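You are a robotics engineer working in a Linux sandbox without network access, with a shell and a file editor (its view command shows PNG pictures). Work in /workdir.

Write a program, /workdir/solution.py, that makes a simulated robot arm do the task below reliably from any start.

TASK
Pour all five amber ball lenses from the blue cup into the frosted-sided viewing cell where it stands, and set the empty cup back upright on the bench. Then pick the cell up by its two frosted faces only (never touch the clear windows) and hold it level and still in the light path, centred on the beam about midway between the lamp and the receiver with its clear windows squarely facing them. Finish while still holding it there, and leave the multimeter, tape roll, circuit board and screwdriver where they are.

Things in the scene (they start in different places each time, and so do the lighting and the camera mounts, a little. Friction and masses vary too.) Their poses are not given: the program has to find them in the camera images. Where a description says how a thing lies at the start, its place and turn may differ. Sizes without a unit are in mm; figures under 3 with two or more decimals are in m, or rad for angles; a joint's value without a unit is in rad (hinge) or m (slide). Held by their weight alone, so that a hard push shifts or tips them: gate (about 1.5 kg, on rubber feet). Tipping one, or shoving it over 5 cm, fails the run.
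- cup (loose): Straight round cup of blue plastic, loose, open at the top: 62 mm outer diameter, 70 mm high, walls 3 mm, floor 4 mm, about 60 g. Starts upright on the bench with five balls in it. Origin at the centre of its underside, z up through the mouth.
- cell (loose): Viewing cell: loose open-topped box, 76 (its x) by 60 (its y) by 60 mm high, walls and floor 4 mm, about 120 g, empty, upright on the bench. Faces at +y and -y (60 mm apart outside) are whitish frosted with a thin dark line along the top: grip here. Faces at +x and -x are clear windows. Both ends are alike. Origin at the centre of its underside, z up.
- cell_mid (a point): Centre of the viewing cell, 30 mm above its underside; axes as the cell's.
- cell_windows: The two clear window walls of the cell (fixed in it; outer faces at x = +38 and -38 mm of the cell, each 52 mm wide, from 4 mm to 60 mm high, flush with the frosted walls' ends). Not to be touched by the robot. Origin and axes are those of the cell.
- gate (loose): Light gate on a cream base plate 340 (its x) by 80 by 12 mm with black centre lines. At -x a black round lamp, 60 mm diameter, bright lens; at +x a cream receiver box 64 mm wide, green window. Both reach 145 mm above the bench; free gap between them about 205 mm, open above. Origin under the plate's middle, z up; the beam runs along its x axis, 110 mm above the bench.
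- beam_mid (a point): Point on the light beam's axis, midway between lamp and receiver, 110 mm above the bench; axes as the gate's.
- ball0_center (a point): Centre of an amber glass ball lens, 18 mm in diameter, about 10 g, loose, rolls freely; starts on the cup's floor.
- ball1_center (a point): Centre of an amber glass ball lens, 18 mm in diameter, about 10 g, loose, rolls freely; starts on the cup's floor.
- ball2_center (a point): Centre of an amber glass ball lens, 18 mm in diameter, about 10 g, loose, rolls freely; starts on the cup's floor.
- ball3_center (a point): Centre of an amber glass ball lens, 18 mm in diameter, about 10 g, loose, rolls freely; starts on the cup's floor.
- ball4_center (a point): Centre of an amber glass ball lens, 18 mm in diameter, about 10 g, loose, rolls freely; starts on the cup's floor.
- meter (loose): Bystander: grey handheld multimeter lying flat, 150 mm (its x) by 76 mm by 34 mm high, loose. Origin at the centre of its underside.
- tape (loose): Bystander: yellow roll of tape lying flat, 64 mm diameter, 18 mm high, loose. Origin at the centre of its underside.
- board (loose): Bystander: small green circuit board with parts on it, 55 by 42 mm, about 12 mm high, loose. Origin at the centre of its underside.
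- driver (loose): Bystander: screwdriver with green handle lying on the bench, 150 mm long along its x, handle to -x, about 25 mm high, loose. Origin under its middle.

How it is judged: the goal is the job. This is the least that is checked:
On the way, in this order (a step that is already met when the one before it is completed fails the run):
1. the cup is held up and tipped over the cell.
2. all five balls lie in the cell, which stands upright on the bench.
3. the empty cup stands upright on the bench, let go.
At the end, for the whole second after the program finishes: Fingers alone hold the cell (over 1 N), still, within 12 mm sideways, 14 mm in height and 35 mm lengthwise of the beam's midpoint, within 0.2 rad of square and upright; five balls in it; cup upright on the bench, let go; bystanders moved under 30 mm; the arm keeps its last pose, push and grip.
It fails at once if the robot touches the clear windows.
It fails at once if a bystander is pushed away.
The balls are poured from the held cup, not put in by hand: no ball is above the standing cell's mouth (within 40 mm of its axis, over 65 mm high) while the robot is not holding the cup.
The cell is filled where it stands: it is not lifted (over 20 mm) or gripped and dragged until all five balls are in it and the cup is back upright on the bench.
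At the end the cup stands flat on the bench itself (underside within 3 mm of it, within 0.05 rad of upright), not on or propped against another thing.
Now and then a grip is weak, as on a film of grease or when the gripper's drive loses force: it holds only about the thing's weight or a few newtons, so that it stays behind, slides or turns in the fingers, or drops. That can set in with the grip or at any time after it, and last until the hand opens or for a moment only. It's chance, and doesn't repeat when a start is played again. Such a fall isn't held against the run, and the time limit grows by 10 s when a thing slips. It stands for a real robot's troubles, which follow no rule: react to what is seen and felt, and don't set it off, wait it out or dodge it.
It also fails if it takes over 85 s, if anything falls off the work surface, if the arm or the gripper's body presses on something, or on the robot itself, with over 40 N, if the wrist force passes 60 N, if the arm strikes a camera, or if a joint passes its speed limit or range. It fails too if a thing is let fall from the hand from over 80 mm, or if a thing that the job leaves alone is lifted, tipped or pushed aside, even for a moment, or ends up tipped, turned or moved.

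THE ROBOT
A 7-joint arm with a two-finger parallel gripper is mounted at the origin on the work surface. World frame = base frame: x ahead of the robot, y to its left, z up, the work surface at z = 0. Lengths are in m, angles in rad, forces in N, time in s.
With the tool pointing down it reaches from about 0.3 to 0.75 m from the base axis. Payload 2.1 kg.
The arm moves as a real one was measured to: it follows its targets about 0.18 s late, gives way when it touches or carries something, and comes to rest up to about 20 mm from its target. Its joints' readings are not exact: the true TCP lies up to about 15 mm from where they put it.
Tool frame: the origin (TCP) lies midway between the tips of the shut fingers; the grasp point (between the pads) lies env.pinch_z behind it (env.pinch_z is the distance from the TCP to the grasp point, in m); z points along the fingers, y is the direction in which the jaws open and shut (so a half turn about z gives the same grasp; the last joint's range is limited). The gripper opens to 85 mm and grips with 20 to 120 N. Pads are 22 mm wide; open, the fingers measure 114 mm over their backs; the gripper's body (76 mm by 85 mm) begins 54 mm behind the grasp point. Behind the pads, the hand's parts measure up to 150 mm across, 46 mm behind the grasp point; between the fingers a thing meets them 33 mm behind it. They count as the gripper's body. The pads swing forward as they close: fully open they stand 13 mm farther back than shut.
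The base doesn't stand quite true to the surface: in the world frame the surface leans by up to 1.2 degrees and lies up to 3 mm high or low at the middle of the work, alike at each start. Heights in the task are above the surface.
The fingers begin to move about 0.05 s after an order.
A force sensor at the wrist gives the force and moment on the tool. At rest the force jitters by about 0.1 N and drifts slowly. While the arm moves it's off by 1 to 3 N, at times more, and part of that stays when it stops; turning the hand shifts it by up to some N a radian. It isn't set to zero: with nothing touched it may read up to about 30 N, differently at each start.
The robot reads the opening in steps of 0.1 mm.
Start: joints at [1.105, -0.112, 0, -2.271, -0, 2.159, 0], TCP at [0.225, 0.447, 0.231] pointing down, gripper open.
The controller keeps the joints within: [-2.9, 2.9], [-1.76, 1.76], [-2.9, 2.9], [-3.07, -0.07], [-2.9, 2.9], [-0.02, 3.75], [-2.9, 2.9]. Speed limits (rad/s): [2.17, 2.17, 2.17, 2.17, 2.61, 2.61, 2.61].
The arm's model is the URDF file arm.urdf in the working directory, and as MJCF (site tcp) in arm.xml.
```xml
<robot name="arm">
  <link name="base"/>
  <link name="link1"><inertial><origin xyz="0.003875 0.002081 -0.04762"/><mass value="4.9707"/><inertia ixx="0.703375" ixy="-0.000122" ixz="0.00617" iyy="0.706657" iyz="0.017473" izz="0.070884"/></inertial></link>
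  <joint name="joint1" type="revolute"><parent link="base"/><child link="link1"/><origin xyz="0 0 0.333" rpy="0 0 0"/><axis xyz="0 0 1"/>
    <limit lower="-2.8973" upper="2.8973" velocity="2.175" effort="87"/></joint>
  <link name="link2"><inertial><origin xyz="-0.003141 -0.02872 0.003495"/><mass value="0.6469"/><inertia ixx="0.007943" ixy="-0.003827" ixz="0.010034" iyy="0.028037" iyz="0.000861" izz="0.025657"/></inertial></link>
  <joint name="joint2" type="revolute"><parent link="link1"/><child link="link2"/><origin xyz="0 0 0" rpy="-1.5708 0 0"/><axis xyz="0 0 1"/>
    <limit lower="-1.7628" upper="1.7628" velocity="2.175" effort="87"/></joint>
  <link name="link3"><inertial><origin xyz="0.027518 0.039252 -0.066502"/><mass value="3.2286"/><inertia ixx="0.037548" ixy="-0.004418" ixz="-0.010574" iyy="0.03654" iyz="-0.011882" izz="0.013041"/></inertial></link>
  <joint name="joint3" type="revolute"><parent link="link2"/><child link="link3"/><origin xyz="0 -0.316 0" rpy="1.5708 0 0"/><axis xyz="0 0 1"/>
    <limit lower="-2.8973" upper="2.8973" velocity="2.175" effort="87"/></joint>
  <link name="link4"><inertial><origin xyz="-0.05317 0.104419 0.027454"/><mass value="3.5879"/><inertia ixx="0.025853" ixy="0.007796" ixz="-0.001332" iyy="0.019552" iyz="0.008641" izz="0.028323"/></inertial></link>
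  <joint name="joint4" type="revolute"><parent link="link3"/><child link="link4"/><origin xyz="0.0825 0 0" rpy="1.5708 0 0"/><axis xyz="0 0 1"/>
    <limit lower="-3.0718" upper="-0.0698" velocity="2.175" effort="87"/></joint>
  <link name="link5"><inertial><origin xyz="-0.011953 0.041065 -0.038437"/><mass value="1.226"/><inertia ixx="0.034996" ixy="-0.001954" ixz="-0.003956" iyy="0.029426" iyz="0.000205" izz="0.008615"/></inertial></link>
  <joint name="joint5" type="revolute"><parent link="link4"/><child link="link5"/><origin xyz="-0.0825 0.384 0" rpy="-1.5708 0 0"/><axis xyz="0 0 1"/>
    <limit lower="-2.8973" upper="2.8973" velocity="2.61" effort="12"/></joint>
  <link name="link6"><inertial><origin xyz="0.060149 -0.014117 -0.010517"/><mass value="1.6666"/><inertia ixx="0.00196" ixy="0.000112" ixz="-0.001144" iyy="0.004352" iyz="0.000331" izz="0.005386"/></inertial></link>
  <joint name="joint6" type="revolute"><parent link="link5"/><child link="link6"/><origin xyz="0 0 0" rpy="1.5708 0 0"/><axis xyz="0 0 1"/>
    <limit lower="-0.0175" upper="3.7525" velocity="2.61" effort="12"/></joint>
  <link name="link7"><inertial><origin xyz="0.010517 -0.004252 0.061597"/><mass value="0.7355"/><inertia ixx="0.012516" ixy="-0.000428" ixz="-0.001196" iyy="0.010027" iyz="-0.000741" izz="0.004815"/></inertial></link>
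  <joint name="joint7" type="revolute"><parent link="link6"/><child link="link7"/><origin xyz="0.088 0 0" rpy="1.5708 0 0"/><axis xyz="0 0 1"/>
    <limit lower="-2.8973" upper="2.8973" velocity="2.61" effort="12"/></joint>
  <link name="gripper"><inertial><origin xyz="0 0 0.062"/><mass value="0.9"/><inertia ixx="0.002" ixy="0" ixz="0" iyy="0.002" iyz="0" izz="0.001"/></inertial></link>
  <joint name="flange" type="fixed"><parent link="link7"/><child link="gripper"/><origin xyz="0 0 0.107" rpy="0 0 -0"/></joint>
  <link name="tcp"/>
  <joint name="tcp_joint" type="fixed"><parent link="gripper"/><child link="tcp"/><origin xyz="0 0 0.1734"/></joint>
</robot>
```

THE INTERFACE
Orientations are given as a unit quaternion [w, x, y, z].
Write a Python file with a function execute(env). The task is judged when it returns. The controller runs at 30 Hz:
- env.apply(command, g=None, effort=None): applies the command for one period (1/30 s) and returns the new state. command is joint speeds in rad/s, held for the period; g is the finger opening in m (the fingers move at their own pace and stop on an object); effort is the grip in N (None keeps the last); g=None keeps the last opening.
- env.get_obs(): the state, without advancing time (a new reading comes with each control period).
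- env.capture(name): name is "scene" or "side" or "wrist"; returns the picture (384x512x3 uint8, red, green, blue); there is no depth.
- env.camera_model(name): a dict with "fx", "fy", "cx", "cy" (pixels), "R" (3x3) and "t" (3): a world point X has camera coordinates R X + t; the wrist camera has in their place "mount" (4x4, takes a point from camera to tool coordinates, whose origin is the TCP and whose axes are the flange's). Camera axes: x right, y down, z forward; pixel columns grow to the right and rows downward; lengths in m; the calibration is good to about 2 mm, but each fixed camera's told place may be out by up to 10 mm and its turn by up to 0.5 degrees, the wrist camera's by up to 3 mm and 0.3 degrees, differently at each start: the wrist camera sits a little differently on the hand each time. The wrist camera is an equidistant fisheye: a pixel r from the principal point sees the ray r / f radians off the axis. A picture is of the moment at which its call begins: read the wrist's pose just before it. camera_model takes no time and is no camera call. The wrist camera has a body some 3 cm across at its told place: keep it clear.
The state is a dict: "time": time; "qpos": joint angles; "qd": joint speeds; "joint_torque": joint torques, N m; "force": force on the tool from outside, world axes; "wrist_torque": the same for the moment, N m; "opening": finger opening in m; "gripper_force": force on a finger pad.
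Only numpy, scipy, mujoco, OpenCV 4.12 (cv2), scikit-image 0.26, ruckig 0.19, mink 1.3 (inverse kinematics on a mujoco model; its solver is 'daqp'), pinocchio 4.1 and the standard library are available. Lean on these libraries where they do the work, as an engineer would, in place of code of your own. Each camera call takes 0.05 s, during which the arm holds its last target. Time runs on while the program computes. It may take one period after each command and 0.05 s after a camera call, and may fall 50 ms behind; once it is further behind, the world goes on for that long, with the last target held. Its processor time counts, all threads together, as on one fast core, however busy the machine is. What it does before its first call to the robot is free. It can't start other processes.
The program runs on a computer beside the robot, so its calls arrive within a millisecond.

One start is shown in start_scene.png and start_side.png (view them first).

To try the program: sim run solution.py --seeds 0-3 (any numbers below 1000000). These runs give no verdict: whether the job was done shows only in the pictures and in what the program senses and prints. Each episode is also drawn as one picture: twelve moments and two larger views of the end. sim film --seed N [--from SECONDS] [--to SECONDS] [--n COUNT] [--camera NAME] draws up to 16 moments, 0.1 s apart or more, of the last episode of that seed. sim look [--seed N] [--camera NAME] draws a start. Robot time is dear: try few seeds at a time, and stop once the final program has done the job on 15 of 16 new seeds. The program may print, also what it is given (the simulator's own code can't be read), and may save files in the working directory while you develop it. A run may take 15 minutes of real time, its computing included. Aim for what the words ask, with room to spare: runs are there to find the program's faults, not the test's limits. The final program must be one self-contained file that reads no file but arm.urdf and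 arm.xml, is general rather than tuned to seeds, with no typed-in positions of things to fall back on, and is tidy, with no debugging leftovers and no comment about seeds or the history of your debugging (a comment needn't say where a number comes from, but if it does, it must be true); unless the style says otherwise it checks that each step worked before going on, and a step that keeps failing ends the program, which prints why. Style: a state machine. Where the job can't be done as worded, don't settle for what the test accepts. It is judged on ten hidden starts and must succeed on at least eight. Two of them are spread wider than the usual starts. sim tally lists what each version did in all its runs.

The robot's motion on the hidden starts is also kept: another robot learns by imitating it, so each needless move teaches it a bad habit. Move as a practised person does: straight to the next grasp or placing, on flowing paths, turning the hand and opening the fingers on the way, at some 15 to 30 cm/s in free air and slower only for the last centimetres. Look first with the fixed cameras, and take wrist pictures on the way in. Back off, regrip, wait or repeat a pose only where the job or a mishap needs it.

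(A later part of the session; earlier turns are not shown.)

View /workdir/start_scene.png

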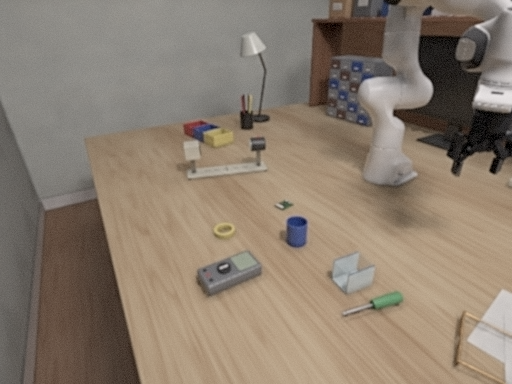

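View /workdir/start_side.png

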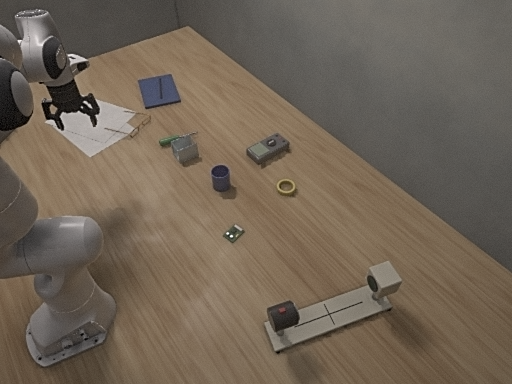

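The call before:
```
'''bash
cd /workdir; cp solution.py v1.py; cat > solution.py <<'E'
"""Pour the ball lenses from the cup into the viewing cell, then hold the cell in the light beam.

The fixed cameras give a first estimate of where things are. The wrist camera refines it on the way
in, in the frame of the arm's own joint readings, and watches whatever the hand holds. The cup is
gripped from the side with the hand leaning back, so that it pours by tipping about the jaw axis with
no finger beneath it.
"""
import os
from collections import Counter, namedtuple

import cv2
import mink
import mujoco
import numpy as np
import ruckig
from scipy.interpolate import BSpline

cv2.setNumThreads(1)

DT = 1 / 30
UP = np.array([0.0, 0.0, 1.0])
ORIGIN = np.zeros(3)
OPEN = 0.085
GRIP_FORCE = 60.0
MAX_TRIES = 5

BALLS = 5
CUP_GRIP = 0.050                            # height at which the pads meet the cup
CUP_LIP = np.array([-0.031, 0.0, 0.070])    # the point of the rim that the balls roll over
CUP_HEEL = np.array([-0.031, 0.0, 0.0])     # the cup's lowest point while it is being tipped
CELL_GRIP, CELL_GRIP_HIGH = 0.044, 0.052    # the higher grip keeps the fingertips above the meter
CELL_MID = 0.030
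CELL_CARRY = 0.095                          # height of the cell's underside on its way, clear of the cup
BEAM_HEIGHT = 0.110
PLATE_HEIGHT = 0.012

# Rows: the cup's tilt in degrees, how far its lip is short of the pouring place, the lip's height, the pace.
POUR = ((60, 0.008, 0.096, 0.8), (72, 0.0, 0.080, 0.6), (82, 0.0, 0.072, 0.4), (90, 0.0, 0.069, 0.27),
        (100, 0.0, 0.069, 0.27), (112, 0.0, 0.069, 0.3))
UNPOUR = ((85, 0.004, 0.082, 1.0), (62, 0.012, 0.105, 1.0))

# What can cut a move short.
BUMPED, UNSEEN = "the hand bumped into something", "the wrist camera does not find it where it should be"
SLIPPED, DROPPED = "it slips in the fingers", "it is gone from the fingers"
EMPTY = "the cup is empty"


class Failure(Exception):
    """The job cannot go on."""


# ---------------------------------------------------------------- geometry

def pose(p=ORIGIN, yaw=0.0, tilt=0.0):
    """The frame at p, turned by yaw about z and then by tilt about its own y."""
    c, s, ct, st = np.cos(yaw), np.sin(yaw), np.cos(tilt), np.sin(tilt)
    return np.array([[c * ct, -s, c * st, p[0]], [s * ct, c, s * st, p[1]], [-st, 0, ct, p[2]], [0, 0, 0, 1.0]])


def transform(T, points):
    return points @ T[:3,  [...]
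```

        fit = best_fit((refine(view, self.held_cues, hand @ start, spread, hidden, 14) for start in starts), 0.55)
        local = np.linalg.inv(hand) @ fit.T
        local = pose(local[:3, 3], 0.0, tilt_of(local))
        if fit.share < 0.45 or fit.count < 22 or abs(local[1, 3]) > 0.008:
            return False
        slide, turn = slippage(self.in_hand, local)
        if grip_check or slide > 0.003 or turn > 0.06:
            self.in_hand = local
        return True


def slippage(before, after):
    """How far the pads have slid on a thing, and by what angle it has turned, between two poses in the hand."""
    slide = np.linalg.inv(after)[:3, 3] - np.linalg.inv(before)[:3, 3]
    return np.linalg.norm(slide), abs(tilt_of(after) - tilt_of(before))


# ---------------------------------------------------------------- motion

def waypoint(p, yaw, tilt=0.0, pace=1.0):
    """The hand's place (between the pads), yaw and tilt, and the share of full speed to pass it at."""
    return np.array([*p, yaw, tilt, pace])


class Arm:
    """Drives the hand along smooth paths. At yaw and tilt zero it points down, the camera on its -x side."""

    LAG = 0.18                                          # the arm is steered to run this long behind the plan
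    SPEEDS = np.array([0.28, 0.28, 0.28, 1.3, 0.9])     # full speed in x, y, z, yaw and tilt
    JOINT_SPEEDS = np.array([2.17] * 4 + [2.61] * 3)
    # A model of the arm's response, checked against its measured torques: a delay, springs and dampers
    # at the joints and at the flange, and dry friction that is not alike in both directions.
    DELAY = 0.06
    JOINT_SPRING, FLANGE_SPRING = np.diag([40.0, 30, 50, 25, 35, 25, 10]), np.repeat([400.0, 15], 3)
    JOINT_DAMPER, FLANGE_DAMPER = np.diag([4.0, 6, 5, 5, 3, 2, 1]), np.repeat([37.0, 2], 3)
    FRICTION = np.array([0.8, 1.15, 0.7, 0.95, 0.85, 0.6, 0.5])
    FRICTION_BIAS = np.array([-0.7, -0.9, -0.3, 0.2, 0.0, -0.12, 0.0])

    def __init__(self, env):
        self.env = env
        self.model = mujoco.MjModel.from_xml_path(os.path.join(os.path.dirname(os.path.abspath(__file__)), "arm.xml"))
        self.ranges = self.model.jnt_range.T.copy()
        self.model.jnt_range[3, 1] = -0.5       # the plan never quite straightens the elbow
        self.measured, self.planned, self.trial = (mink.Configuration(self.model) for _ in range(3))
        self.limits = [mink.ConfigurationLimit(self.model)]
        self.reach_task = mink.FrameTask("tcp", "site", position_cost=1.0, orientation_cost=0.3, lm_damping=0.05)
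        self.posture_task = mink.PostureTask(self.model, cost=[1e-3, 1e-3, 1e-2, 1e-3, 1e-3, 1e-3, 1e-3])
        self.hand_to_tool = np.diag([1.0, -1, -1, 1]) @ pose((env.pinch_z + pad_setback(0.061)) * UP)
        self.wrist_model = env.camera_model("wrist")
        self.obs = env.get_obs()
        q = np.array(self.obs["qpos"])
        self.planned.update(q)
        self.posture_task.set_target(q)
        self.target = q.copy()
        self.history = [(self.time, q)]
        self.drag = np.zeros(7)     # the sense in which each joint's friction is being made up for
        self.trim = np.zeros(7)     # integral of the joint errors
        self.steady_force = np.array(self.obs["force"])
        self.opening = OPEN
        hand = self.hand
        self.plan = waypoint(hand[:3, 3], yaw_of(hand), tilt_of(hand))

    @property
    def time(self):
        return self.obs["time"]

    @property
    def tool(self):
        self.measured.update(np.array(self.obs["qpos"]))
        return self.measured.get_transform_frame_to_world("tcp", "site").as_matrix()

    @property
    def hand(self):
        return self.tool @ np.linalg.inv(self.hand_to_tool)

    @property
    def bumped(self):
        return np.linalg.norm(self.obs["force"] - self.steady_force) > 12.0

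    def solve(self, configuration, point, iterations):
        self.reach_task.set_target(mink.SE3.from_matrix(pose(point[:3], *point[3:5]) @ self.hand_to_tool))
        for _ in range(iterations):
            step = mink.solve_ik(configuration, [self.reach_task, self.posture_task], 1.0, "daqp", 1e-5, limits=self.limits)
            configuration.integrate_inplace(step, 1.0)
        return configuration.q

    def can_reach(self, points):
        """Whether the arm passes through these waypoints well within its joint ranges."""
        azimuth = bearing(points[0])
        self.trial.update(np.array([azimuth, 0.4, 0, -1.9, 0, 2.3, np.clip(azimuth - points[0][3], -2.5, 2.5)]))
        self.solve(self.trial, points[0], 3)
        low, high = self.model.jnt_range.T
        for point in points:
            q = self.solve(self.trial, point, 4)
            missed = np.linalg.norm(self.reach_task.compute_error(self.trial)) > 0.005
            if missed or q[3] > -0.8 or np.any((q < low + 0.12) | (q > high - 0.12)):
                return False
        return True

    def planned_at(self, *times):
        stamps, past = zip(*self.history)
        return np.array([np.interp(times, stamps, joint) for joint in np.transpose(past)]).T

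    def lead(self, speed, acceleration):
        """How far the joint targets must lead the joints for them to move like this."""
        data, J, inertial = self.planned.data, np.zeros((6, 7)), np.zeros(7)
        mujoco.mj_jacBody(self.model, data, J[:3], J[3:], self.model.body("gripper").id)
        mujoco.mj_crb(self.model, data)
        mujoco.mj_mulM(self.model, data, inertial, acceleration)
        torque = (inertial + (self.JOINT_DAMPER + J.T * self.FLANGE_DAMPER @ J) @ speed
                  + self.FRICTION * self.drag + self.FRICTION_BIAS)
        return np.linalg.solve(self.JOINT_SPRING + J.T * self.FLANGE_SPRING @ J, torque)

    def step(self, ahead=0.0, resting=False):
        """One control period towards the plan. When resting, the joints are left to their friction."""
        now, h = self.time + DT + ahead, self.LAG - self.DELAY
        self.history = self.history[-15:] + [(now, self.solve(self.planned, self.plan, 2))]
        early, q, late, due = self.planned_at(now - 2 * h, now - h, now, self.time - self.LAG)
        speed, error = (late - early) / (2 * h), due - self.obs["qpos"]
        if resting:
            self.drag *= 0.8
        else:
            self.drag = np.clip(self.drag + (speed + 4.0 * error) * DT / 0.0015, -1, 1)
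            self.trim = np.clip(self.trim + 1.5 * DT * np.clip(error, -0.004, 0.004), -0.012, 0.012)
        wanted = q + self.lead(speed, (late - 2 * q + early) / h ** 2) + 0.4 * error + self.trim
        command = (np.clip(wanted, self.ranges[0] + 0.03, self.ranges[1] - 0.03) - self.target) / DT
        command /= max(1.0, np.max(np.abs(command) / self.JOINT_SPEEDS) / 0.9)
        self.target = self.target + command * DT
        self.steady_force += 0.04 * (self.obs["force"] - self.steady_force)
        self.obs = self.env.apply(command, g=self.opening, effort=GRIP_FORCE)

    def photograph(self):
        """A wrist view, the mask of the gripper in it, and the hand's pose at that moment."""
        self.obs = self.env.get_obs()
        tool, hand, opening = self.tool, self.hand, min(self.obs["opening"], OPEN)
        view = View(self.env.capture("wrist"), self.wrist_model, tool)
        self.obs = self.env.get_obs()
        return view, view.mask(gripper_shape(opening), tool), hand

    def follow(self, route, look=None, feel=None, every=lambda elapsed: 0.25, within=0.004):
        """Move along the spline of route()'s waypoints, which are read again after each look.

        look() is called every so many seconds and feel() at each period. If one of them returns
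        something, the move ends at once and returns that.
        """
        goal = np.array([[*self.plan[:5], 1.0], *route()])
        points, easing = goal.copy(), goal.copy()
        degree = min(2, len(points) - 1)
        knots = np.r_[[0] * degree, np.linspace(0, 1, len(points) - degree + 1), [1] * degree]
        basis = BSpline(knots, np.eye(len(points)), degree)
        u = np.linspace(0, 1, 200)
        path = basis(u) @ points
        seconds = np.linalg.norm(np.diff(path[:, :5], axis=0) / self.SPEEDS, axis=1) / path[1:, 5]
        seconds = np.r_[0, np.cumsum(seconds + 1e-5)]
        ramps, timing = ruckig.InputParameter(1), ruckig.Trajectory(1)
        ramps.target_position = [seconds[-1]]
        ramps.max_velocity, ramps.max_acceleration, ramps.max_jerk = [1.0], [2.0], [7.0]
        ruckig.Ruckig(1).calculate(ramps, timing)

        self.obs = self.env.get_obs()
        clock, rate, begun, next_look = 0.0, 1.0, self.time, self.time + 0.15
        while clock < timing.duration or (np.linalg.norm(self.hand[:3, 3] - goal[-1, :3]) > within
                                          and clock < timing.duration + 0.8):
            before, looking = self.time, look is not None and self.time >= next_look
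            ahead = 0.025 * looking     # the target stands still during a picture, so it is sent half of that early
            easing += 0.35 * (goal - easing)
            points += 0.35 * (easing - points)
            progress = timing.at_time(min(clock + rate * (DT + ahead), timing.duration))[0][0]
            self.plan = basis(np.interp(progress, seconds, u)) @ points
            self.step(ahead)
            event = feel and feel()
            if looking and not event:
                event = look()
                goal[1:] = route()
                next_look = self.time + every(self.time - begun)
            if event:
                return event
            clock += rate * min(self.time - before, 0.1)
            (t0, q0), (t1, q1) = self.history[-2:]
            rush = np.max(np.abs(q1 - q0) / self.JOINT_SPEEDS) / (t1 - t0) / 0.55
            rate += 0.3 * (max(0.3, rate / max(rush, rate)) - rate)     # ease off where a joint would race
        return None

    def set_fingers(self, opening, until):
        """Open or shut the fingers until a condition on the arm's state is met; False if it never is."""
        self.opening = opening
        deadline = self.time + 0.9
        while self.time < deadline:
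            self.step()
            if until(self.obs):
                return True
        return False


# ---------------------------------------------------------------- the job

class Job:
    """The state machine. Each state does one step, checks it, and returns the next state."""

    def __init__(self, env):
        self.env, self.arm = env, Arm(env)
        self.cup = self.cell = self.gate = None
        self.heads, self.meter = [], []                     # obstacles
        self.cell_grip = CELL_GRIP
        self.lean = self.grasp_yaw = self.pour_yaw = None   # the hand's tilt on the upright cup, and its yaws
        self.cup_home = None                                # where the cup goes back to, and the hand's yaw there
        self.cup_empty = self.cup_standing = False
        self.balls_seen = 0
        self.weak_periods = self.missed_looks = 0
        self.trouble = None

    def run(self):
        state, tries = self.find_things, Counter()
        while state is not None:
            name = state.__name__
            tries[name] += 1
            if tries[name] > MAX_TRIES:
                raise Failure(f"{name} keeps failing ({self.trouble})")
            print(f"{self.arm.time:5.1f} s  {name}")
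            state = state()

    def report(self, name, trouble):
        self.trouble = f"{name}: {trouble}"
        print(f"{self.arm.time:5.1f} s    {self.trouble}")

    # Sensing.

    def look(self, *things):
        """Track standing things in a new wrist picture; returns those that were seen."""
        view, hidden, _ = self.arm.photograph()
        return self.track(view, hidden, things)

    def track(self, view, hidden, things):
        seen = [thing for thing in things if thing.track(view, hidden)]
        if self.cell in seen and self.cup_empty:
            self.balls_seen = max(self.balls_seen, count_balls(view, hidden, self.cell.T))
        return seen

    def watch(self, held, *things):
        """Check the held thing, and track standing ones, in a new wrist picture: the view, and any mishap."""
        view, hidden, hand = self.arm.photograph()
        self.missed_looks = 0 if held.track_in_hand(view, hidden, hand) else self.missed_looks + 1
        self.track(view, hidden | grow(view.mask(held.shape, hand @ held.in_hand), 2), things)
        slide, turn = slippage(held.as_gripped, held.in_hand)
        slipped = slide > 0.007 or turn > 0.16 or self.missed_looks >= 2
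        return view, hand @ held.in_hand, SLIPPED if slipped else None

    def feel(self, held):
        """Any mishap that the fingers report."""
        obs = self.arm.obs
        self.weak_periods = self.weak_periods + 1 if obs["gripper_force"] < 0.2 * GRIP_FORCE else 0
        if obs["opening"] < held.width - 0.008:
            return DROPPED
        return SLIPPED if self.weak_periods >= 6 else None

    # Steps that the cup and the cell share.

    def holding(self, thing, point, at, yaw, tilt=0.0, pace=1.0):
        """The waypoint that puts a point of the held thing at a place, the thing at this yaw and tilt."""
        hand_tilt = np.clip(tilt - tilt_of(thing.in_hand), -1.15, 1.15)
        offset = transform(pose(ORIGIN, yaw, hand_tilt) @ thing.in_hand, point)
        return waypoint(at - offset, yaw, hand_tilt, pace)

    def approach(self, thing, grip, also):
        """Bring the open fingers round a thing, to the waypoint grip(), and return any mishap."""
        start, target = self.arm.plan.copy(), grip()
        around = np.linalg.norm(start[:3] - target[:3]) < 0.045 and abs(start[3] - target[3]) < 0.3
        sightings = self.look(thing) if around else []

        def route():
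            end = grip()
            if around:
                return [end]
            back = UP + 0.5 * end[4] * heading(end[3])
            points = [waypoint(end[:3] + d * back, *end[3:5], pace) for d, pace in ((0.105, 1.0), (0.035, 0.65))]
            if start[2] < 0.12:
                clear = start[:3] + 0.075 * UP
                turn = end[3:5] - start[3:5]
                points = [waypoint(p, *(start[3:5] + share * turn * [1, 1.5]))
                          for p, share in ((clear, 0.12), (towards(clear, end[:3], 0.06) + 0.025 * UP, 0.35))] + points
            return points + [end]

        def look():
            seen = self.look(thing, also)
            sightings.extend(seen)
            self.cup_standing |= self.cup in seen
            close = np.linalg.norm(self.arm.plan[:3] - grip()[:3]) < 0.065
            return UNSEEN if close and (thing not in sightings or not self.cup_standing) else None

        if around and not sightings:
            return UNSEEN
        return self.arm.follow(route, look, lambda: BUMPED if self.arm.bumped else None, within=0.005)

    def grip(self, thing):
        """Shut the fingers on a thing and note how it sits in them; if they do not hold it, open them again."""
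        firm = self.arm.set_fingers(0.0, lambda obs: obs["gripper_force"] > 0.4 * GRIP_FORCE)
        if not firm or abs(self.arm.obs["opening"] - thing.width) > 0.005:
            self.report(thing.name, "the fingers have no firm hold on it")
            self.open_fingers()
            return False
        view, hidden, hand = self.arm.photograph()
        local = np.linalg.inv(hand) @ pose(thing.p, yaw_of(hand))
        thing.in_hand = pose(local[:3, 3] * [1, 0, 1], 0.0, tilt_of(local))
        thing.track_in_hand(view, hidden, hand, grip_check=True)
        thing.as_gripped = thing.in_hand
        thing.T = pose((hand @ thing.in_hand)[:3, 3], yaw_of(hand))
        self.weak_periods = self.missed_looks = 0
        return True

    def open_fingers(self):
        if not self.arm.set_fingers(OPEN, lambda obs: obs["opening"] > 0.078):
            raise Failure("the fingers do not open")

    def let_go(self, thing, height):
        """Open the hand. The thing is taken to stand below it, at this height."""
        hand = self.arm.hand
        thing.T = pose([*(hand @ thing.in_hand)[:2, 3], height], yaw_of(hand))
        thing.in_hand = None
        self.cup_standing &= thing is not self.cup
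        self.open_fingers()

    def set_down(self, thing, route, height, *things):
        """Take a held thing along a route that ends on a surface at this height and let go; False if it fell first."""
        def feel():
            if self.feel(thing) is DROPPED:
                return DROPPED
            low = (self.arm.hand @ thing.in_hand)[2, 3] < height + 0.03
            return BUMPED if low and self.arm.bumped else None

        def look():
            self.watch(thing, *things)

        event = self.arm.follow(route, look, feel, within=0.003)
        self.let_go(thing, height)
        if event is DROPPED:
            self.report(thing.name, event)
        return event is not DROPPED

    def find_again(self, thing):
        """Rise to where the wrist camera overlooks a thing's last place, and search for it there."""
        start = self.arm.plan.copy()
        above = thing.p + 0.04 * heading(start[3]) + 0.17 * UP
        self.arm.follow(lambda: [waypoint([*start[:2], max(start[2], above[2])], start[3], 0.5 * start[4]),
                                 waypoint(above, start[3])], within=0.01)
        view, hidden, _ = self.arm.photograph()
        if not thing.search(view, hidden):
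            raise Failure(f"the {thing.name} is not standing upright anywhere near where it should be")

    # The cup's way.

    def pouring(self, yaw, degrees, short, height, pace=1.0):
        """The waypoint with the cup tipped this far, its lip this far short of its place inside the cell's near wall."""
        back = 0.022 + 0.004 * abs(np.cos(yaw - yaw_of(self.cell.T))) + short
        lip = self.cell.p + back * heading(yaw) + height * UP
        return self.holding(self.cup, CUP_LIP, lip, yaw, -np.radians(degrees), pace)

    def pour_entry(self):
        return self.cell.p + 0.085 * heading(self.pour_yaw)

    def carry_height(self, a, b):
        """How high the cup's underside travels: over the cell if it has to cross it, else over the bystanders."""
        return 0.082 if apart(np.linspace(a, b, 30), self.cell.p).min() < 0.08 else 0.058

    def carrying(self, place, yaw, far, far_yaw, far_degrees, height):
        """Waypoints that lift the cup from a place and bring its heel above a far one, tipping it on the way."""
        heel = place + CUP_HEEL[0] * heading(yaw)
        above, far = heel + height * UP, far + height * UP
        return [self.holding(self.cup, CUP_HEEL, p, yaw + turned * (far_yaw - yaw), -np.radians(tipped * far_degrees), pace)
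                for p, turned, tipped, pace in ((heel + 0.02 * UP, 0, 0, 0.6), (above, 0, 0, 1),
                                                (towards(above, far, 0.07), 0.25, 0.05, 1),
                                                (towards(far, above, 0.07), 0.8, 0.55, 1), (far, 1, 1, 1))]

    # The cell's way.

    def gate_yaw(self):
        return nearest(yaw_of(self.gate.T), bearing(self.gate.p))

    def cell_route(self, end, end_yaw, in_gate):
        """A route that takes the held cell's underside to end(); into the gate, it goes in from the side."""
        start, start_yaw = (self.arm.hand @ self.cell.in_hand)[:3, 3], self.arm.plan[3]
        offset = transform(np.linalg.inv(self.gate.T), start)
        near, lifted = apart(start, end()) < 0.03, start[2] > self.cell.p[2] + 0.05
        by_door = in_gate and not near and abs(offset[1]) > 0.075 and abs(offset[0]) > 0.02

        def route():
            goal = end()
            level = max(self.cell.p[2], self.gate.p[2]) + CELL_CARRY
            first, last = np.array([*start[:2], level]), np.array([*goal[:2], level])
            side = np.sign(offset[1]) * heading(self.gate_yaw() + np.pi / 2)
            door = last + min(0.125, abs(offset[1]) + 0.02) * side
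            places = []
            if not near:
                if not lifted:
                    places += [(start + 0.025 * UP, 0.0, 0.6), (first, 0.0, 1.0),
                               (towards(first, door if by_door else last, 0.06), 0.15, 1.0)]
                if by_door:
                    places += [(towards(door, first, 0.1), 0.7, 1.0), (door, 1.0, 0.9)]
                way_in = door if by_door else first
                places += [(towards(last, way_in, 0.04) - 0.008 * UP, 1.0, 0.7)]
                if goal[2] < level - 0.05:
                    places += [(last - 0.02 * UP, 1.0, 0.7), (goal + 0.015 * UP, 1.0, 0.4)]
            return [self.holding(self.cell, ORIGIN, p, start_yaw + turned * (end_yaw() - start_yaw), pace=pace)
                    for p, turned, pace in places + [(goal, 1.0, 0.5)]]

        return route

    def beam_place(self):
        return self.gate.p + (BEAM_HEIGHT - CELL_MID) * UP

    # The states.

    def find_things(self):
        found = survey([View(self.env.capture(name), self.env.camera_model(name)) for name in ("side", "scene")])
        missing = [name for name in ("cup", "cell", "gate") if name not in found]
        if missing:
            self.report(" and ".join(missing), "not found in the fixed cameras' pictures")
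            return self.find_things
        self.cup = Thing("cup", found["cup"], CUP_CUES, 0.062, CUP_CUES[1:])
        self.cell = Thing("cell", found["cell"], CELL_CUES, 0.060, CELL_CUES)
        self.gate = Thing("gate", found["gate"], GATE_CUES, overhang=HEADS, least_in_view=0.1)
        self.heads = [(self.gate.T @ pose((x, 0, 0)), (0.035, 0.035, 0.145)) for x in (-0.135, 0.135)]
        if "meter" in found:
            self.meter = [(found["meter"], (0.075, 0.038, 0.034))]
            if clearance(waypoint(self.cell.p + CELL_GRIP * UP, yaw_of(self.cell.T)), self.meter) < 0.015:
                self.cell_grip = CELL_GRIP_HIGH
        return self.plan_pour

    def plan_pour(self):
        """Choose how to hold and tip the cup: across the cell if possible, as the balls spread sideways."""
        cup, cell = self.cup, self.cell

        def choose(ideal, route, obstacles, margin):
            for turn in sorted(np.radians(np.arange(-70, 71, 10)), key=abs):
                points = route(ideal + turn)
                if all(clearance(p, obstacles) > margin for p in points) and self.arm.can_reach(points):
                    return ideal + turn
            return None

        def tipping(yaw):
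            return [self.pouring(yaw, *row) for row in ((32, 0.04, 0.14), POUR[1], POUR[-1])]

        def grasping(yaw):
            return [waypoint(cup.p + CUP_GRIP * UP + d * (UP + 0.5 * heading(yaw)), yaw, self.lean) for d in (0.07, 0.0)]

        across = nearest(yaw_of(cell.T) + np.pi / 2, bearing(cell.p) + 1.4)
        across = np.clip(across, bearing(cell.p) + 0.9, bearing(cell.p) + 2.0)
        beside_cup = self.heads + self.meter + [(cell.T, (0.038, 0.030, 0.060))]
        for margin, self.lean in product((0.018, 0.008, 0.0), (0.95, 0.82, 1.05, 0.7)):
            cup.in_hand = pose(tilt=-self.lean) @ pose(-CUP_GRIP * UP)
            self.pour_yaw = choose(across, tipping, self.heads, margin + 0.01)
            cup.in_hand = None
            if self.pour_yaw is not None:
                ideal = np.clip(self.pour_yaw, bearing(cup.p) + 0.9, bearing(cup.p) + 1.7)
                self.grasp_yaw = choose(ideal, grasping, beside_cup, margin)
                if self.grasp_yaw is not None:
                    return self.grasp_cup
        raise Failure("there is no way to hold the cup that is within reach and clear of the other things")

    def grasp_cup(self):
        event = self.approach(self.cup, lambda: waypoint(self.cup.p + CUP_GRIP * UP, self.grasp_yaw, self.lean, 0.5), self.cell)
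        if event:
            self.report("cup", event)
            return self.find_cup
        if not self.grip(self.cup):
            return self.grasp_cup
        if self.cup_home is None or apart(self.cup.p, self.cup_home[0]) < 0.02:
            self.cup_home = self.cup.p.copy(), self.grasp_yaw
        return self.return_cup if self.cup_empty else self.pour

    def pour(self):
        cup, begun = self.cup, self.arm.time
        height = self.carry_height(cup.p, self.pour_entry() + 0.02 * heading(self.pour_yaw))
        last_seen = self.cell.seen_from

        def route():
            return (self.carrying(cup.p, self.grasp_yaw, self.pour_entry(), self.pour_yaw, 45, height)
                    + [self.pouring(self.pour_yaw, *row) for row in POUR])

        def look():
            view, T, mishap = self.watch(cup, self.cell)
            degrees = -np.degrees(tilt_of(T))
            if degrees > 70 and self.cell.seen_from is last_seen:
                return UNSEEN
            return mishap or (EMPTY if degrees > 97 and not cup_has_balls(view, T) else None)

        event = self.arm.follow(route, look, lambda: self.feel(cup), every=closely_at_first)
        if event is None:
            event = self.arm.follow(lambda: [self.pouring(self.pour_yaw, 116, 0.0, 0.069, 0.1)], look, lambda: self.feel(cup))
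        self.cup_empty = event is EMPTY
        if not self.cup_empty:
            self.report("cell" if event is UNSEEN else "cup", event or "balls stay in it")
        if event is UNSEEN:
            self.cell.seen_from = None
        if event is DROPPED:
            self.let_go(cup, cup.p[2])
            return self.find_cup
        return self.return_cup

    def return_cup(self):
        cup, (home, yaw) = self.cup, self.cup_home
        start = pose(self.arm.plan[:3], *self.arm.plan[3:5]) @ cup.in_hand
        degrees, start_yaw = -np.degrees(tilt_of(start)), self.arm.plan[3]
        tipped, near = degrees > 45, apart(start[:3, 3], home) < 0.03
        heel = np.array([*transform(start, CUP_HEEL)[:2], home[2]])
        height = self.carry_height(home, self.pour_entry() + 0.02 * heading(self.pour_yaw) if tipped else start[:3, 3])
        if degrees > 80 and not self.cup_empty:
            self.balls_seen = 0

        def route():
            if tipped:
                points = [self.pouring(self.pour_yaw, *row) for row in UNPOUR if row[0] < degrees]
                points += self.carrying(home, yaw, self.pour_entry(), self.pour_yaw, 45, height)[::-1]
            else:
                points = [] if near else self.carrying(home, yaw, heel, start_yaw, degrees, height)[::-1]
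            return points + [self.holding(cup, ORIGIN, home - 0.0005 * UP, yaw, pace=0.3)]

        if not self.set_down(cup, route, home[2], self.cell):
            return self.find_cup
        self.grasp_yaw = yaw
        return self.grasp_cell if self.cup_empty else self.grasp_cup

    def find_cup(self):
        self.find_again(self.cup)
        self.cup_standing = True
        if self.cup_empty and apart(self.cup.p, self.cell.p) > 0.12:
            return self.grasp_cell
        return self.plan_pour

    def grasp_cell(self):
        cell = self.cell
        yaw = nearest(yaw_of(cell.T), bearing(cell.p))
        event = self.approach(cell, lambda: waypoint(cell.p + self.cell_grip * UP, nearest(yaw_of(cell.T), yaw), 0.0, 0.5), self.cup)
        if event:
            self.report("cell" if self.cup_standing else "cup", event)
            return self.find_cell if self.cup_standing else self.find_cup
        if self.balls_seen < BALLS:
            raise Failure(f"only {self.balls_seen} of the {BALLS} balls are in the cell")
        return self.present_cell if self.grip(cell) else self.grasp_cell

    def present_cell(self):
        event = self.arm.follow(self.cell_route(self.beam_place, self.gate_yaw, True),
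                                lambda: self.watch(self.cell, self.gate)[2], lambda: self.feel(self.cell),
                                every=closely_at_first, within=0.003)
        return self.cell_mishap(event) if event else self.check_hold

    def check_hold(self):
        """Let the arm come to rest, and see that the cell is held fast in the beam."""
        before = self.cell.in_hand
        for _ in range(8):
            self.arm.step(resting=True)
        _, T, mishap = self.watch(self.cell, self.gate)
        mishap = self.feel(self.cell) or mishap or (SLIPPED if self.cell.in_hand is not before else None)
        if mishap:
            return self.cell_mishap(mishap)
        if self.gate.seen_from is None:
            self.report("gate", UNSEEN)
            return self.check_hold
        beam = pose(self.gate.p + BEAM_HEIGHT * UP, self.gate_yaw())
        local = np.linalg.inv(beam) @ T @ pose(CELL_MID * UP)
        along, aside, above = local[:3, 3]
        if abs(along) > 0.015 or max(abs(aside), abs(above)) > 0.005 or max(abs(yaw_of(local)), abs(tilt_of(local))) > 0.08:
            self.report("cell", "not yet centred on the beam")
            return self.present_cell
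        print(f"Done: the cell is held {1000 * along:+.0f} mm along, {1000 * aside:+.0f} mm beside and "
              f"{1000 * above:+.0f} mm above the beam's midpoint, {yaw_of(local):+.2f} rad from square.")
        return None

    def cell_mishap(self, event):
        self.report("cell", event)
        if event is not DROPPED:
            return self.rest_cell
        self.let_go(self.cell, self.cell.p[2])
        return self.find_cell

    def rest_cell(self):
        """Set the slipping cell down for a fresh grip: where it stood, or on the gate's plate if that is nearer."""
        cell = self.cell
        here = (self.arm.hand @ cell.in_hand)[:3, 3]
        if self.gate.seen_from is not None and apart(here, self.gate.p) < apart(here, cell.p):
            route = self.cell_route(lambda: self.gate.p + PLATE_HEIGHT * UP, self.gate_yaw, True)
            height = self.gate.p[2] + PLATE_HEIGHT
        else:
            route = self.cell_route(lambda: cell.p, lambda: nearest(yaw_of(cell.T), self.arm.plan[3]), False)
            height = cell.p[2]
        return self.grasp_cell if self.set_down(cell, route, height, self.gate) else self.find_cell

    def find_cell(self):
        self.find_again(self.cell)
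        self.balls_seen = 0
        return self.grasp_cell


def closely_at_first(elapsed):
    """The time between wrist pictures on a carry: short while the thing leaves the bench."""
    return 0.06 if elapsed < 0.8 else 0.2


def execute(env):
    try:
        Job(env).run()
    except Failure as reason:
        print(f"Stopped: {reason}")
E
sed -i 's/^from collections import Counter, namedtuple/from collections import Counter, namedtuple\nfrom itertools import chain, product/' solution.py
cat > replay.py <<'E'
import sys,pickle,time
from plot import *
import solution as S
np.set_printoptions(precision=1,suppress=True,linewidth=170)
H2T=np.diag([1.,-1,-1,1])@S.pose((0.0187+S.pad_setback(.061))*S.UP)
r0=S.refine;F=[]
def rf(*a): r=r0(*a);F.append(r);return r
S.refine=rf
def replay(s,pr=True):
    R=pickle.load(open('data/run%s.pkl'%s,'rb'));P=R['pics'];f=S.survey([S.View(x['im'],x['m']) for x in P[:2]])
    cup=S.Thing('cup',f['cup'],S.CUP_CUES,.062,S.CUP_CUES[1:]);cell=S.Thing('cell',f['cell'],S.CELL_CUES,.06,S.CELL_CUES);gate=S.Thing('gate',f['gate'],S.GATE_CUES,overhang=S.HEADS,least_in_view=.1)
    n=0;held=None
    for x in P[2:]:
        t0=time.time();v=S.View(x['im'],x['m'],x['tool']);op=min(x['o']['opening'],.085);hid=v.mask(S.gripper_shape(op),x['tool']);hand=x['tool']@np.linalg.inv(H2T);o=''
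        if op<.066:
            F.clear();first=held is None
            if first:
                held=min((cup,cell),key=lambda t:S.apart(t.p,hand[:3,3]));l=np.linalg.inv(hand)@S.pose(held.p,S.yaw_of(hand));held.in_hand=S.pose(l[:3,3]*[1,0,1],0,S.tilt_of(l));held.as_gripped=held.in_hand
            ok=held.track_in_hand(v,hid,hand,first);l=np.linalg.inv(hand)@F[-1].T
            sl=S.slippage(held.as_gripped,l)
            if first: held.as_gripped=held.in_hand
            o+=' H%s %d n%d %.2f/%d slide %.1f turn %.1f y %.1f'%(held.name,ok,len(F),F[-1].share,F[-1].count,1000*sl[0],np.degrees(sl[1]),1000*l[1,3])
            if held is cup: o+=' amber %d tilt %.0f'%(np.count_nonzero((v.cool<-.4)&(v.mask([S.drum(24,(70,))],hand@held.in_hand)>0)),-np.degrees(S.tilt_of(hand@held.in_hand)))
            hid=hid|S.grow(v.mask(held.shape,hand@held.in_hand),2)
        else: held=None
        for th in ((cup,cell) if held is None else (cell,) if held is cup else (gate,)):
            F.clear();ok=th.track(v,hid)
            if F: b=max(F,key=lambda f:f.count);o+=' | %s n%d %.2f/%d/%.2f'%(th.name,len(F),b.share,b.count,b.in_view)+(' %s %.1f'%(1000*th.p,np.degrees(S.yaw_of(th.T))) if ok else ' --')
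            if ok and th is cell: o+=' B%d'%S.count_balls(v,hid,cell.T)
        if pr: print('%.1f %2.0fms'%(x['o']['time'],1000*(time.time()-t0)),o)
if __name__=='__main__':
    for s in sys.argv[1:]: replay(s)
E
python replay.py 0 1
```

```text
0.5  5ms 
0.8  3ms 
1.2  9ms  | cell n1 0.97/69/0.49 --
1.6  5ms  | cell n1 0.00/0/0.01 --
2.0  9ms  | cup n1 0.86/115/1.00 [663.7  10.5   7.1] -91.2 | cell n1 0.00/0/0.00 --
2.4  8ms  | cup n1 0.83/110/1.00 [664.4  12.    5.4] -91.5
2.8  9ms  | cup n1 0.84/112/1.00 [664.4  12.2   2.3] -91.6
3.1 17ms  | cup n3 0.64/85/1.00 [663.3  10.7  -1.4] -91.3
3.5  8ms  | cup n1 0.72/78/0.81 [659.9  13.7   2.9] -91.3
3.9 17ms  | cup n3 0.64/54/0.64 [658.8  14.6   4.1] -90.9
4.5  7ms  Hcup 1 n1 0.71/35 slide 6.9 turn 0.0 y -0.9 amber 1530 tilt 0
4.9  6ms  Hcup 1 n1 0.76/37 slide 2.9 turn 2.9 y -0.3 amber 1662 tilt 0
5.2  6ms  Hcup 1 n1 0.73/36 slide 3.0 turn 3.1 y -0.3 amber 1904 tilt -1
5.6  6ms  Hcup 1 n1 0.71/35 slide 4.0 turn 4.3 y -0.3 amber 2031 tilt 5
6.0  6ms  Hcup 1 n1 0.76/37 slide 2.1 turn 1.7 y 1.2 amber 2362 tilt 13
6.4  8ms  Hcup 1 n1 0.76/37 slide 5.2 turn 0.4 y -0.5 amber 2293 tilt 23 | cell n1 0.00/0/0.00 --
6.8 13ms  Hcup 1 n1 0.76/37 slide 5.5 turn 0.1 y -0.6 amber 2157 tilt 35 | cell n1 0.76/65/0.52 --
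7.2 14ms  Hcup 1 n1 0.84/41 slide 5.6 turn 0.9 y -0.6 amber 2184 tilt 54 | cell n1 0.73/122/1.00 [531.8 380.3   9.8] 5.7 B0
7.5 13ms  Hcup 1 n1 0.90/44 slide 5.5 turn 0.4 y -0.5 amber 2419 tilt 68 | cell n1 0.82/122/1.00 [531.2 378.9   9.9] 5.9 B0
7.9 13ms  Hcup 1 n1 0.88/43 slide 5.8 turn 0.8 y -0.5 amber 2407 tilt 79 | cell n1 0.78/113/1.00 [530.7 377.1   9.8] 5.6 B0
8.3 13ms  Hcup 1 n1 0.88/43 slide 5.6 turn 0.2 y -0.5 amber 2332 tilt 87 | cell n1 0.70/99/1.00 [530.3 375.7   9.7] 5.4 B0
8.7 12ms  Hcup 1 n1 0.88/43 slide 5.7 turn 0.4 y -0.5 amber 1984 tilt 93 | cell n1 0.71/99/0.99 [529.8 374.8   9.2] 5.4 B0
9.1 24ms  Hcup 1 n1 0.90/44 slide 5.7 turn 0.9 y -0.7 amber 1331 tilt 99 | cell n3 0.61/81/0.96 [529.6 372.6   9.2] 4.6 B1
9.5 23ms  Hcup 1 n1 0.90/44 slide 6.0 turn 0.8 y -0.9 amber 0 tilt 105 | cell n3 0.65/81/0.94 [528.7 372.8   7.5] 4.9 B1
9.9 13ms  Hcup 1 n1 0.90/44 slide 6.0 turn 0.8 y -0.9 amber 0 tilt 108 | cell n1 0.74/93/0.98 [529.  371.9   7.7] 4.8 B1
10.2 18ms  Hcup 1 n1 0.90/44 slide 5.9 turn 0.7 y -0.8 amber 0 tilt 108 | cell n2 0.72/89/1.00 [529.2 371.1   8. ] 4.6 B1
10.4 23ms  Hcup 1 n1 0.92/45 slide 6.0 turn 0.7 y -0.8 amber 0 tilt 108 | cell n3 0.70/88/1.00 [528.8 374.2   6.4] 5.6 B1
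10.8 13ms  Hcup 1 n1 0.88/43 slide 6.0 turn 0.8 y -0.8 amber 0 tilt 104 | cell n1 0.78/102/1.00 [529.3 372.3   8. ] 4.8 B0
11.2 13ms  Hcup 1 n1 0.94/46 slide 6.0 turn 1.0 y -0.8 amber 0 tilt 88 | cell n1 0.81/113/1.00 [530.6 374.3   9.5] 4.5 B3
11.6 13ms  Hcup 1 n1 0.90/44 slide 6.0 turn 1.2 y -0.8 amber 0 tilt 68 | cell n1 0.70/105/1.00 [531.4 377.6   9.9] 4.9 B5
11.9 13ms  Hcup 1 n1 0.84/41 slide 5.9 turn 0.4 y -0.9 amber 0 tilt 49 | cell n1 0.72/119/1.00 [532.  380.    9.8] 4.8 B4
12.3 12ms  Hcup 1 n1 0.80/39 slide 6.0 turn 0.3 y -0.9 amber 0 tilt 31 | cell n1 0.78/56/0.44 --
12.8  7ms  Hcup 1 n1 0.67/33 slide 6.7 turn 4.6 y -0.8 amber 0 tilt 24 | cell n1 0.00/0/0.00 --
13.2  6ms  Hcup 1 n1 0.65/32 slide 7.0 turn 5.0 y -0.8 amber 0 tilt 16
13.6  5ms  Hcup 1 n1 0.63/31 slide 5.4 turn 4.1 y -1.3 amber 0 tilt 9
13.9  6ms  Hcup 1 n1 0.65/32 slide 0.3 turn 0.3 y -0.6 amber 0 tilt -0
14.3  5ms  Hcup 1 n1 0.80/39 slide 3.1 turn 3.4 y -0.4 amber 0 tilt -3
15.0 11ms  | cup n2 0.72/62/0.65 [660.3  16.3   4.6] -90.9
15.4  8ms  | cup n1 0.76/61/0.60 [661.1  15.1   3.7] -91.0
15.8  9ms  | cup n1 0.98/119/0.92 [663.4  13.6   4.3] -90.9
16.2  9ms  | cup n1 0.84/108/0.97 [664.9  11.4   5.2] -90.8
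16.6 10ms  | cup n1 0.89/119/1.00 [665.8   9.    4.8] -90.9 | cell n1 0.00/0/0.00 --
17.0 15ms  | cup n1 0.92/117/0.95 [664.6   7.    6. ] -90.9 | cell n1 0.65/31/0.39 --
17.4 18ms  | cell n3 0.51/49/0.78 --
17.8  9ms  | cell n1 0.88/142/1.00 [535.1 374.9  10. ] 4.9 B3
18.1 10ms  | cell n1 0.88/143/0.97 [533.8 375.7  10.2] 5.0 B4
18.5 10ms  | cell n1 0.79/97/0.73 [533.5 375.9   9.9] 5.2 B4
19.1  9ms  Hcell 1 n1 0.72/55 slide 1.1 turn 0.2 y -1.0
19.5  8ms  Hcell 1 n1 0.94/73 slide 1.5 turn 1.6 y -0.9
19.9  8ms  Hcell 1 n1 0.90/70 slide 1.4 turn 1.6 y -0.8
20.2  8ms  Hcell 1 n1 0.92/72 slide 1.5 turn 1.4 y -0.8
20.6  8ms  Hcell 1 n1 0.94/72 slide 1.5 turn 1.3 y -0.7
21.0  8ms  Hcell 1 n1 0.91/70 slide 1.6 turn 1.2 y -0.8
21.4 15ms  Hcell 1 n1 0.88/68 slide 1.6 turn 1.3 y -0.7 | gate n1 0.94/175/0.70 [ 460.8 -352.9    6.5] -18.7
21.8 14ms  Hcell 1 n1 0.88/69 slide 1.5 turn 0.9 y -0.8 | gate n1 0.92/170/0.68 [ 461.1 -356.8    4.1] -18.2
22.2 14ms  Hcell 1 n1 0.65/51 slide 1.6 turn 1.2 y -1.0 | gate n1 1.00/115/0.43 [ 462.3 -356.9    3.1] -18.0
22.6 14ms  Hcell 1 n1 0.67/52 slide 1.4 turn 0.7 y -0.9 | gate n1 1.00/61/0.23 [ 462.4 -356.6    0.7] -17.7
23.2 14ms  Hcell 1 n1 0.64/50 slide 1.4 turn 1.0 y -0.6 | gate n1 1.00/58/0.22 [ 462.4 -356.6    0.2] -17.7
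0.4 11ms  | cell n1 0.81/128/1.00 [473.4 323.6   9.2] -11.0 B0
0.8 12ms  | cell n1 0.84/133/1.00 [473.7 323.7   9.6] -11.0 B0
1.2  9ms  | cell n1 0.83/126/1.00 [474.7 324.6  10.1] -10.8 B0
1.6  9ms  | cell n1 0.87/68/0.57 [476.6 325.6   8.6] -10.3 B0
2.0 14ms  | cup n1 0.92/123/1.00 [632.   85.7   1.9] -85.0 | cell n1 0.88/35/0.31 --
2.4  7ms  | cup n1 0.85/113/1.00 [631.2  87.1   0.5] -85.0
2.7  7ms  | cup n1 0.76/93/0.92 [629.9  87.5  -1.9] -85.1
3.1  7ms  | cup n1 0.78/93/0.89 [626.8  90.8   1.3] -85.0
3.5 13ms  | cup n2 0.79/67/0.64 [625.1  91.3   2.4] -85.1
4.2  7ms  Hcup 1 n1 0.71/35 slide 4.7 turn 0.0 y -2.1 amber 1868 tilt 0
4.6  6ms  Hcup 1 n1 0.78/38 slide 5.3 turn 3.4 y -3.5 amber 1883 tilt -3
5.0  6ms  Hcup 1 n1 0.78/38 slide 6.1 turn 4.8 y -3.4 amber 2537 tilt -1
5.4  6ms  Hcup 1 n1 0.76/37 slide 6.2 turn 4.7 y -3.3 amber 2555 tilt 7
5.8  7ms  Hcup 1 n1 0.73/36 slide 3.9 turn 4.3 y -4.5 amber 2480 tilt 16 | cell n1 0.00/0/0.00 --
6.1 12ms  Hcup 1 n1 0.71/35 slide 3.5 turn 3.6 y -4.4 amber 2421 tilt 30 | cell n1 0.59/48/0.49 --
6.5 14ms  Hcup 1 n1 0.78/38 slide 3.3 turn 0.4 y -3.7 amber 2432 tilt 52 | cell n1 0.79/131/1.00 [472.4 327.8   7.8] -10.9 B0
6.9 14ms  Hcup 1 n1 0.84/41 slide 3.3 turn 0.3 y -3.7 amber 2551 tilt 67 | cell n1 0.85/127/1.00 [472.5 325.9   9.1] -10.6 B0
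7.3 14ms  Hcup 1 n1 0.82/40 slide 3.4 turn 0.3 y -3.6 amber 2541 tilt 78 | cell n1 0.77/107/0.97 [472.1 324.    8.6] -10.5 B0
7.7 14ms  Hcup 1 n1 0.76/37 slide 3.5 turn 0.2 y -3.7 amber 2520 tilt 86 | cell n1 0.79/104/0.94 [471.4 322.8   7.9] -10.7 B0
8.1 14ms  Hcup 1 n1 0.67/33 slide 3.7 turn 0.8 y -3.6 amber 2484 tilt 92 | cell n1 0.81/100/0.93 [470.8 321.6   7.6] -10.8 B5
8.4 13ms  Hcup 1 n1 0.67/33 slide 3.7 turn 0.3 y -3.8 amber 1849 tilt 98 | cell n1 0.80/101/1.00 [470.3 320.3   7.2] -10.8 B7
8.8 13ms  Hcup 1 n1 0.86/42 slide 3.9 turn 1.1 y -4.1 amber 0 tilt 104 | cell n1 0.73/86/1.00 [469.6 319.7   6.3] -10.2 B10
9.2 14ms  Hcup 1 n1 0.88/43 slide 3.9 turn 1.1 y -4.1 amber 0 tilt 108 | cell n1 0.74/83/1.00 [469.3 319.1   6.1] -10.2 B14
9.5 14ms  Hcup 1 n1 0.88/43 slide 3.9 turn 1.1 y -4.1 amber 0 tilt 108 | cell n1 0.74/83/1.00 [469.3 319.    6.2] -10.2 B14
9.7 14ms  Hcup 1 n1 0.88/43 slide 3.9 turn 1.1 y -4.1 amber 0 tilt 108 | cell n1 0.75/84/1.00 [469.3 319.    6.1] -10.2 B13
10.2 14ms  Hcup 1 n1 0.88/43 slide 3.9 turn 1.1 y -4.1 amber 0 tilt 103 | cell n1 0.76/92/1.00 [469.7 319.4   6.6] -10.6 B11
10.5 14ms  Hcup 1 n1 0.78/38 slide 4.0 turn 0.7 y -4.1 amber 0 tilt 86 | cell n1 0.79/112/1.00 [471.1 321.7   7.9] -10.7 B3
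10.9 14ms  Hcup 1 n1 0.94/46 slide 3.8 turn 1.2 y -4.1 amber 0 tilt 69 | cell n1 0.82/122/1.00 [471.9 324.6   8.9] -10.7 B4
11.3 21ms  Hcup 1 n1 0.86/42 slide 3.7 turn 1.5 y -4.1 amber 0 tilt 51 | cell n2 0.70/117/1.00 [472.5 326.7   8.8] -10.7 B4
11.7 12ms  Hcup 1 n1 0.78/38 slide 4.1 turn 4.4 y -5.2 amber 0 tilt 29 | cell n1 0.55/44/0.49 --
12.1  9ms  Hcup 1 n1 0.76/37 slide 4.6 turn 5.3 y -5.3 amber 0 tilt 15 | cell n1 0.00/0/0.00 --
12.4  6ms  Hcup 1 n1 0.80/39 slide 6.4 turn 5.9 y -3.8 amber 0 tilt 4
12.8  5ms  Hcup 1 n1 0.78/38 slide 7.0 turn 7.1 y -3.8 amber 0 tilt -4
13.2  5ms  Hcup 1 n1 0.82/40 slide 6.7 turn 6.9 y -3.8 amber 0 tilt -6
13.7  5ms  Hcup 1 n1 0.84/41 slide 6.7 turn 7.0 y -3.8 amber 0 tilt -6
14.1  6ms  Hcup 1 n1 0.80/39 slide 6.8 turn 6.8 y -3.8 amber 0 tilt -6
14.5 16ms  | cup n3 0.53/50/0.71 --
14.8 18ms  | cup n3 0.55/48/0.65 [628.6  87.8  -2.6] -85.2
15.3  8ms  | cup n1 0.96/94/0.74 [632.5  88.1   3. ] -85.0
15.7 10ms  | cup n1 0.73/85/0.87 [633.2  84.9   3.8] -84.9 | cell n1 0.00/0/0.00 --
16.1 13ms  | cup n1 0.76/97/0.96 [634.   81.6   3.9] -85.0 | cell n1 0.78/54/0.53 --
16.5 16ms  | cup n1 0.96/90/0.71 [633.1  79.2   5.1] -85.0 | cell n1 0.71/75/0.85 [475.5 319.6   5.4] -10.4 B3
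16.9 15ms  | cup n1 0.95/35/0.28 -- | cell n1 0.72/100/1.00 [472.8 319.3   6.8] -10.3 B4
17.2 10ms  | cup n1 0.00/0/0.00 -- | cell n1 0.84/139/1.00 [470.1 319.6   8.3] -10.6 B5
17.6 11ms  | cell n1 0.89/125/0.84 [469.1 319.9   8.3] -10.5 B5
18.4  9ms  Hcell 1 n1 0.67/52 slide 4.0 turn 0.2 y -3.6
18.8 10ms  Hcell 1 n1 0.79/61 slide 0.5 turn 1.0 y -3.8
19.2  8ms  Hcell 1 n1 0.84/65 slide 0.6 turn 1.0 y -3.7
19.6  9ms  Hcell 1 n1 0.85/66 slide 0.5 turn 0.9 y -3.7
20.0 15ms  Hcell 1 n1 0.77/59 slide 0.4 turn 1.3 y -3.5 | gate n1 0.82/144/0.65 [ 462.4 -197.7    1.9] 12.2
20.4 15ms  Hcell 1 n1 0.77/59 slide 0.3 turn 1.3 y -3.6 | gate n1 0.98/186/0.70 [ 464.8 -199.2    1.5] 13.6
20.8 14ms  Hcell 1 n1 0.61/47 slide 1.2 turn 0.2 y -4.0 | gate n1 1.00/116/0.43 [ 465.9 -197.8    1. ] 14.0
21.1 15ms  Hcell 1 n1 0.67/52 slide 0.8 turn 1.1 y -3.7 | gate n1 1.00/62/0.23 [ 465.8 -196.9   -1. ] 14.4
21.8 14ms  Hcell 1 n1 0.65/51 slide 0.8 turn 1.3 y -3.8 | gate n1 1.00/57/0.21 [ 465.8 -196.9   -1.7] 14.3
```

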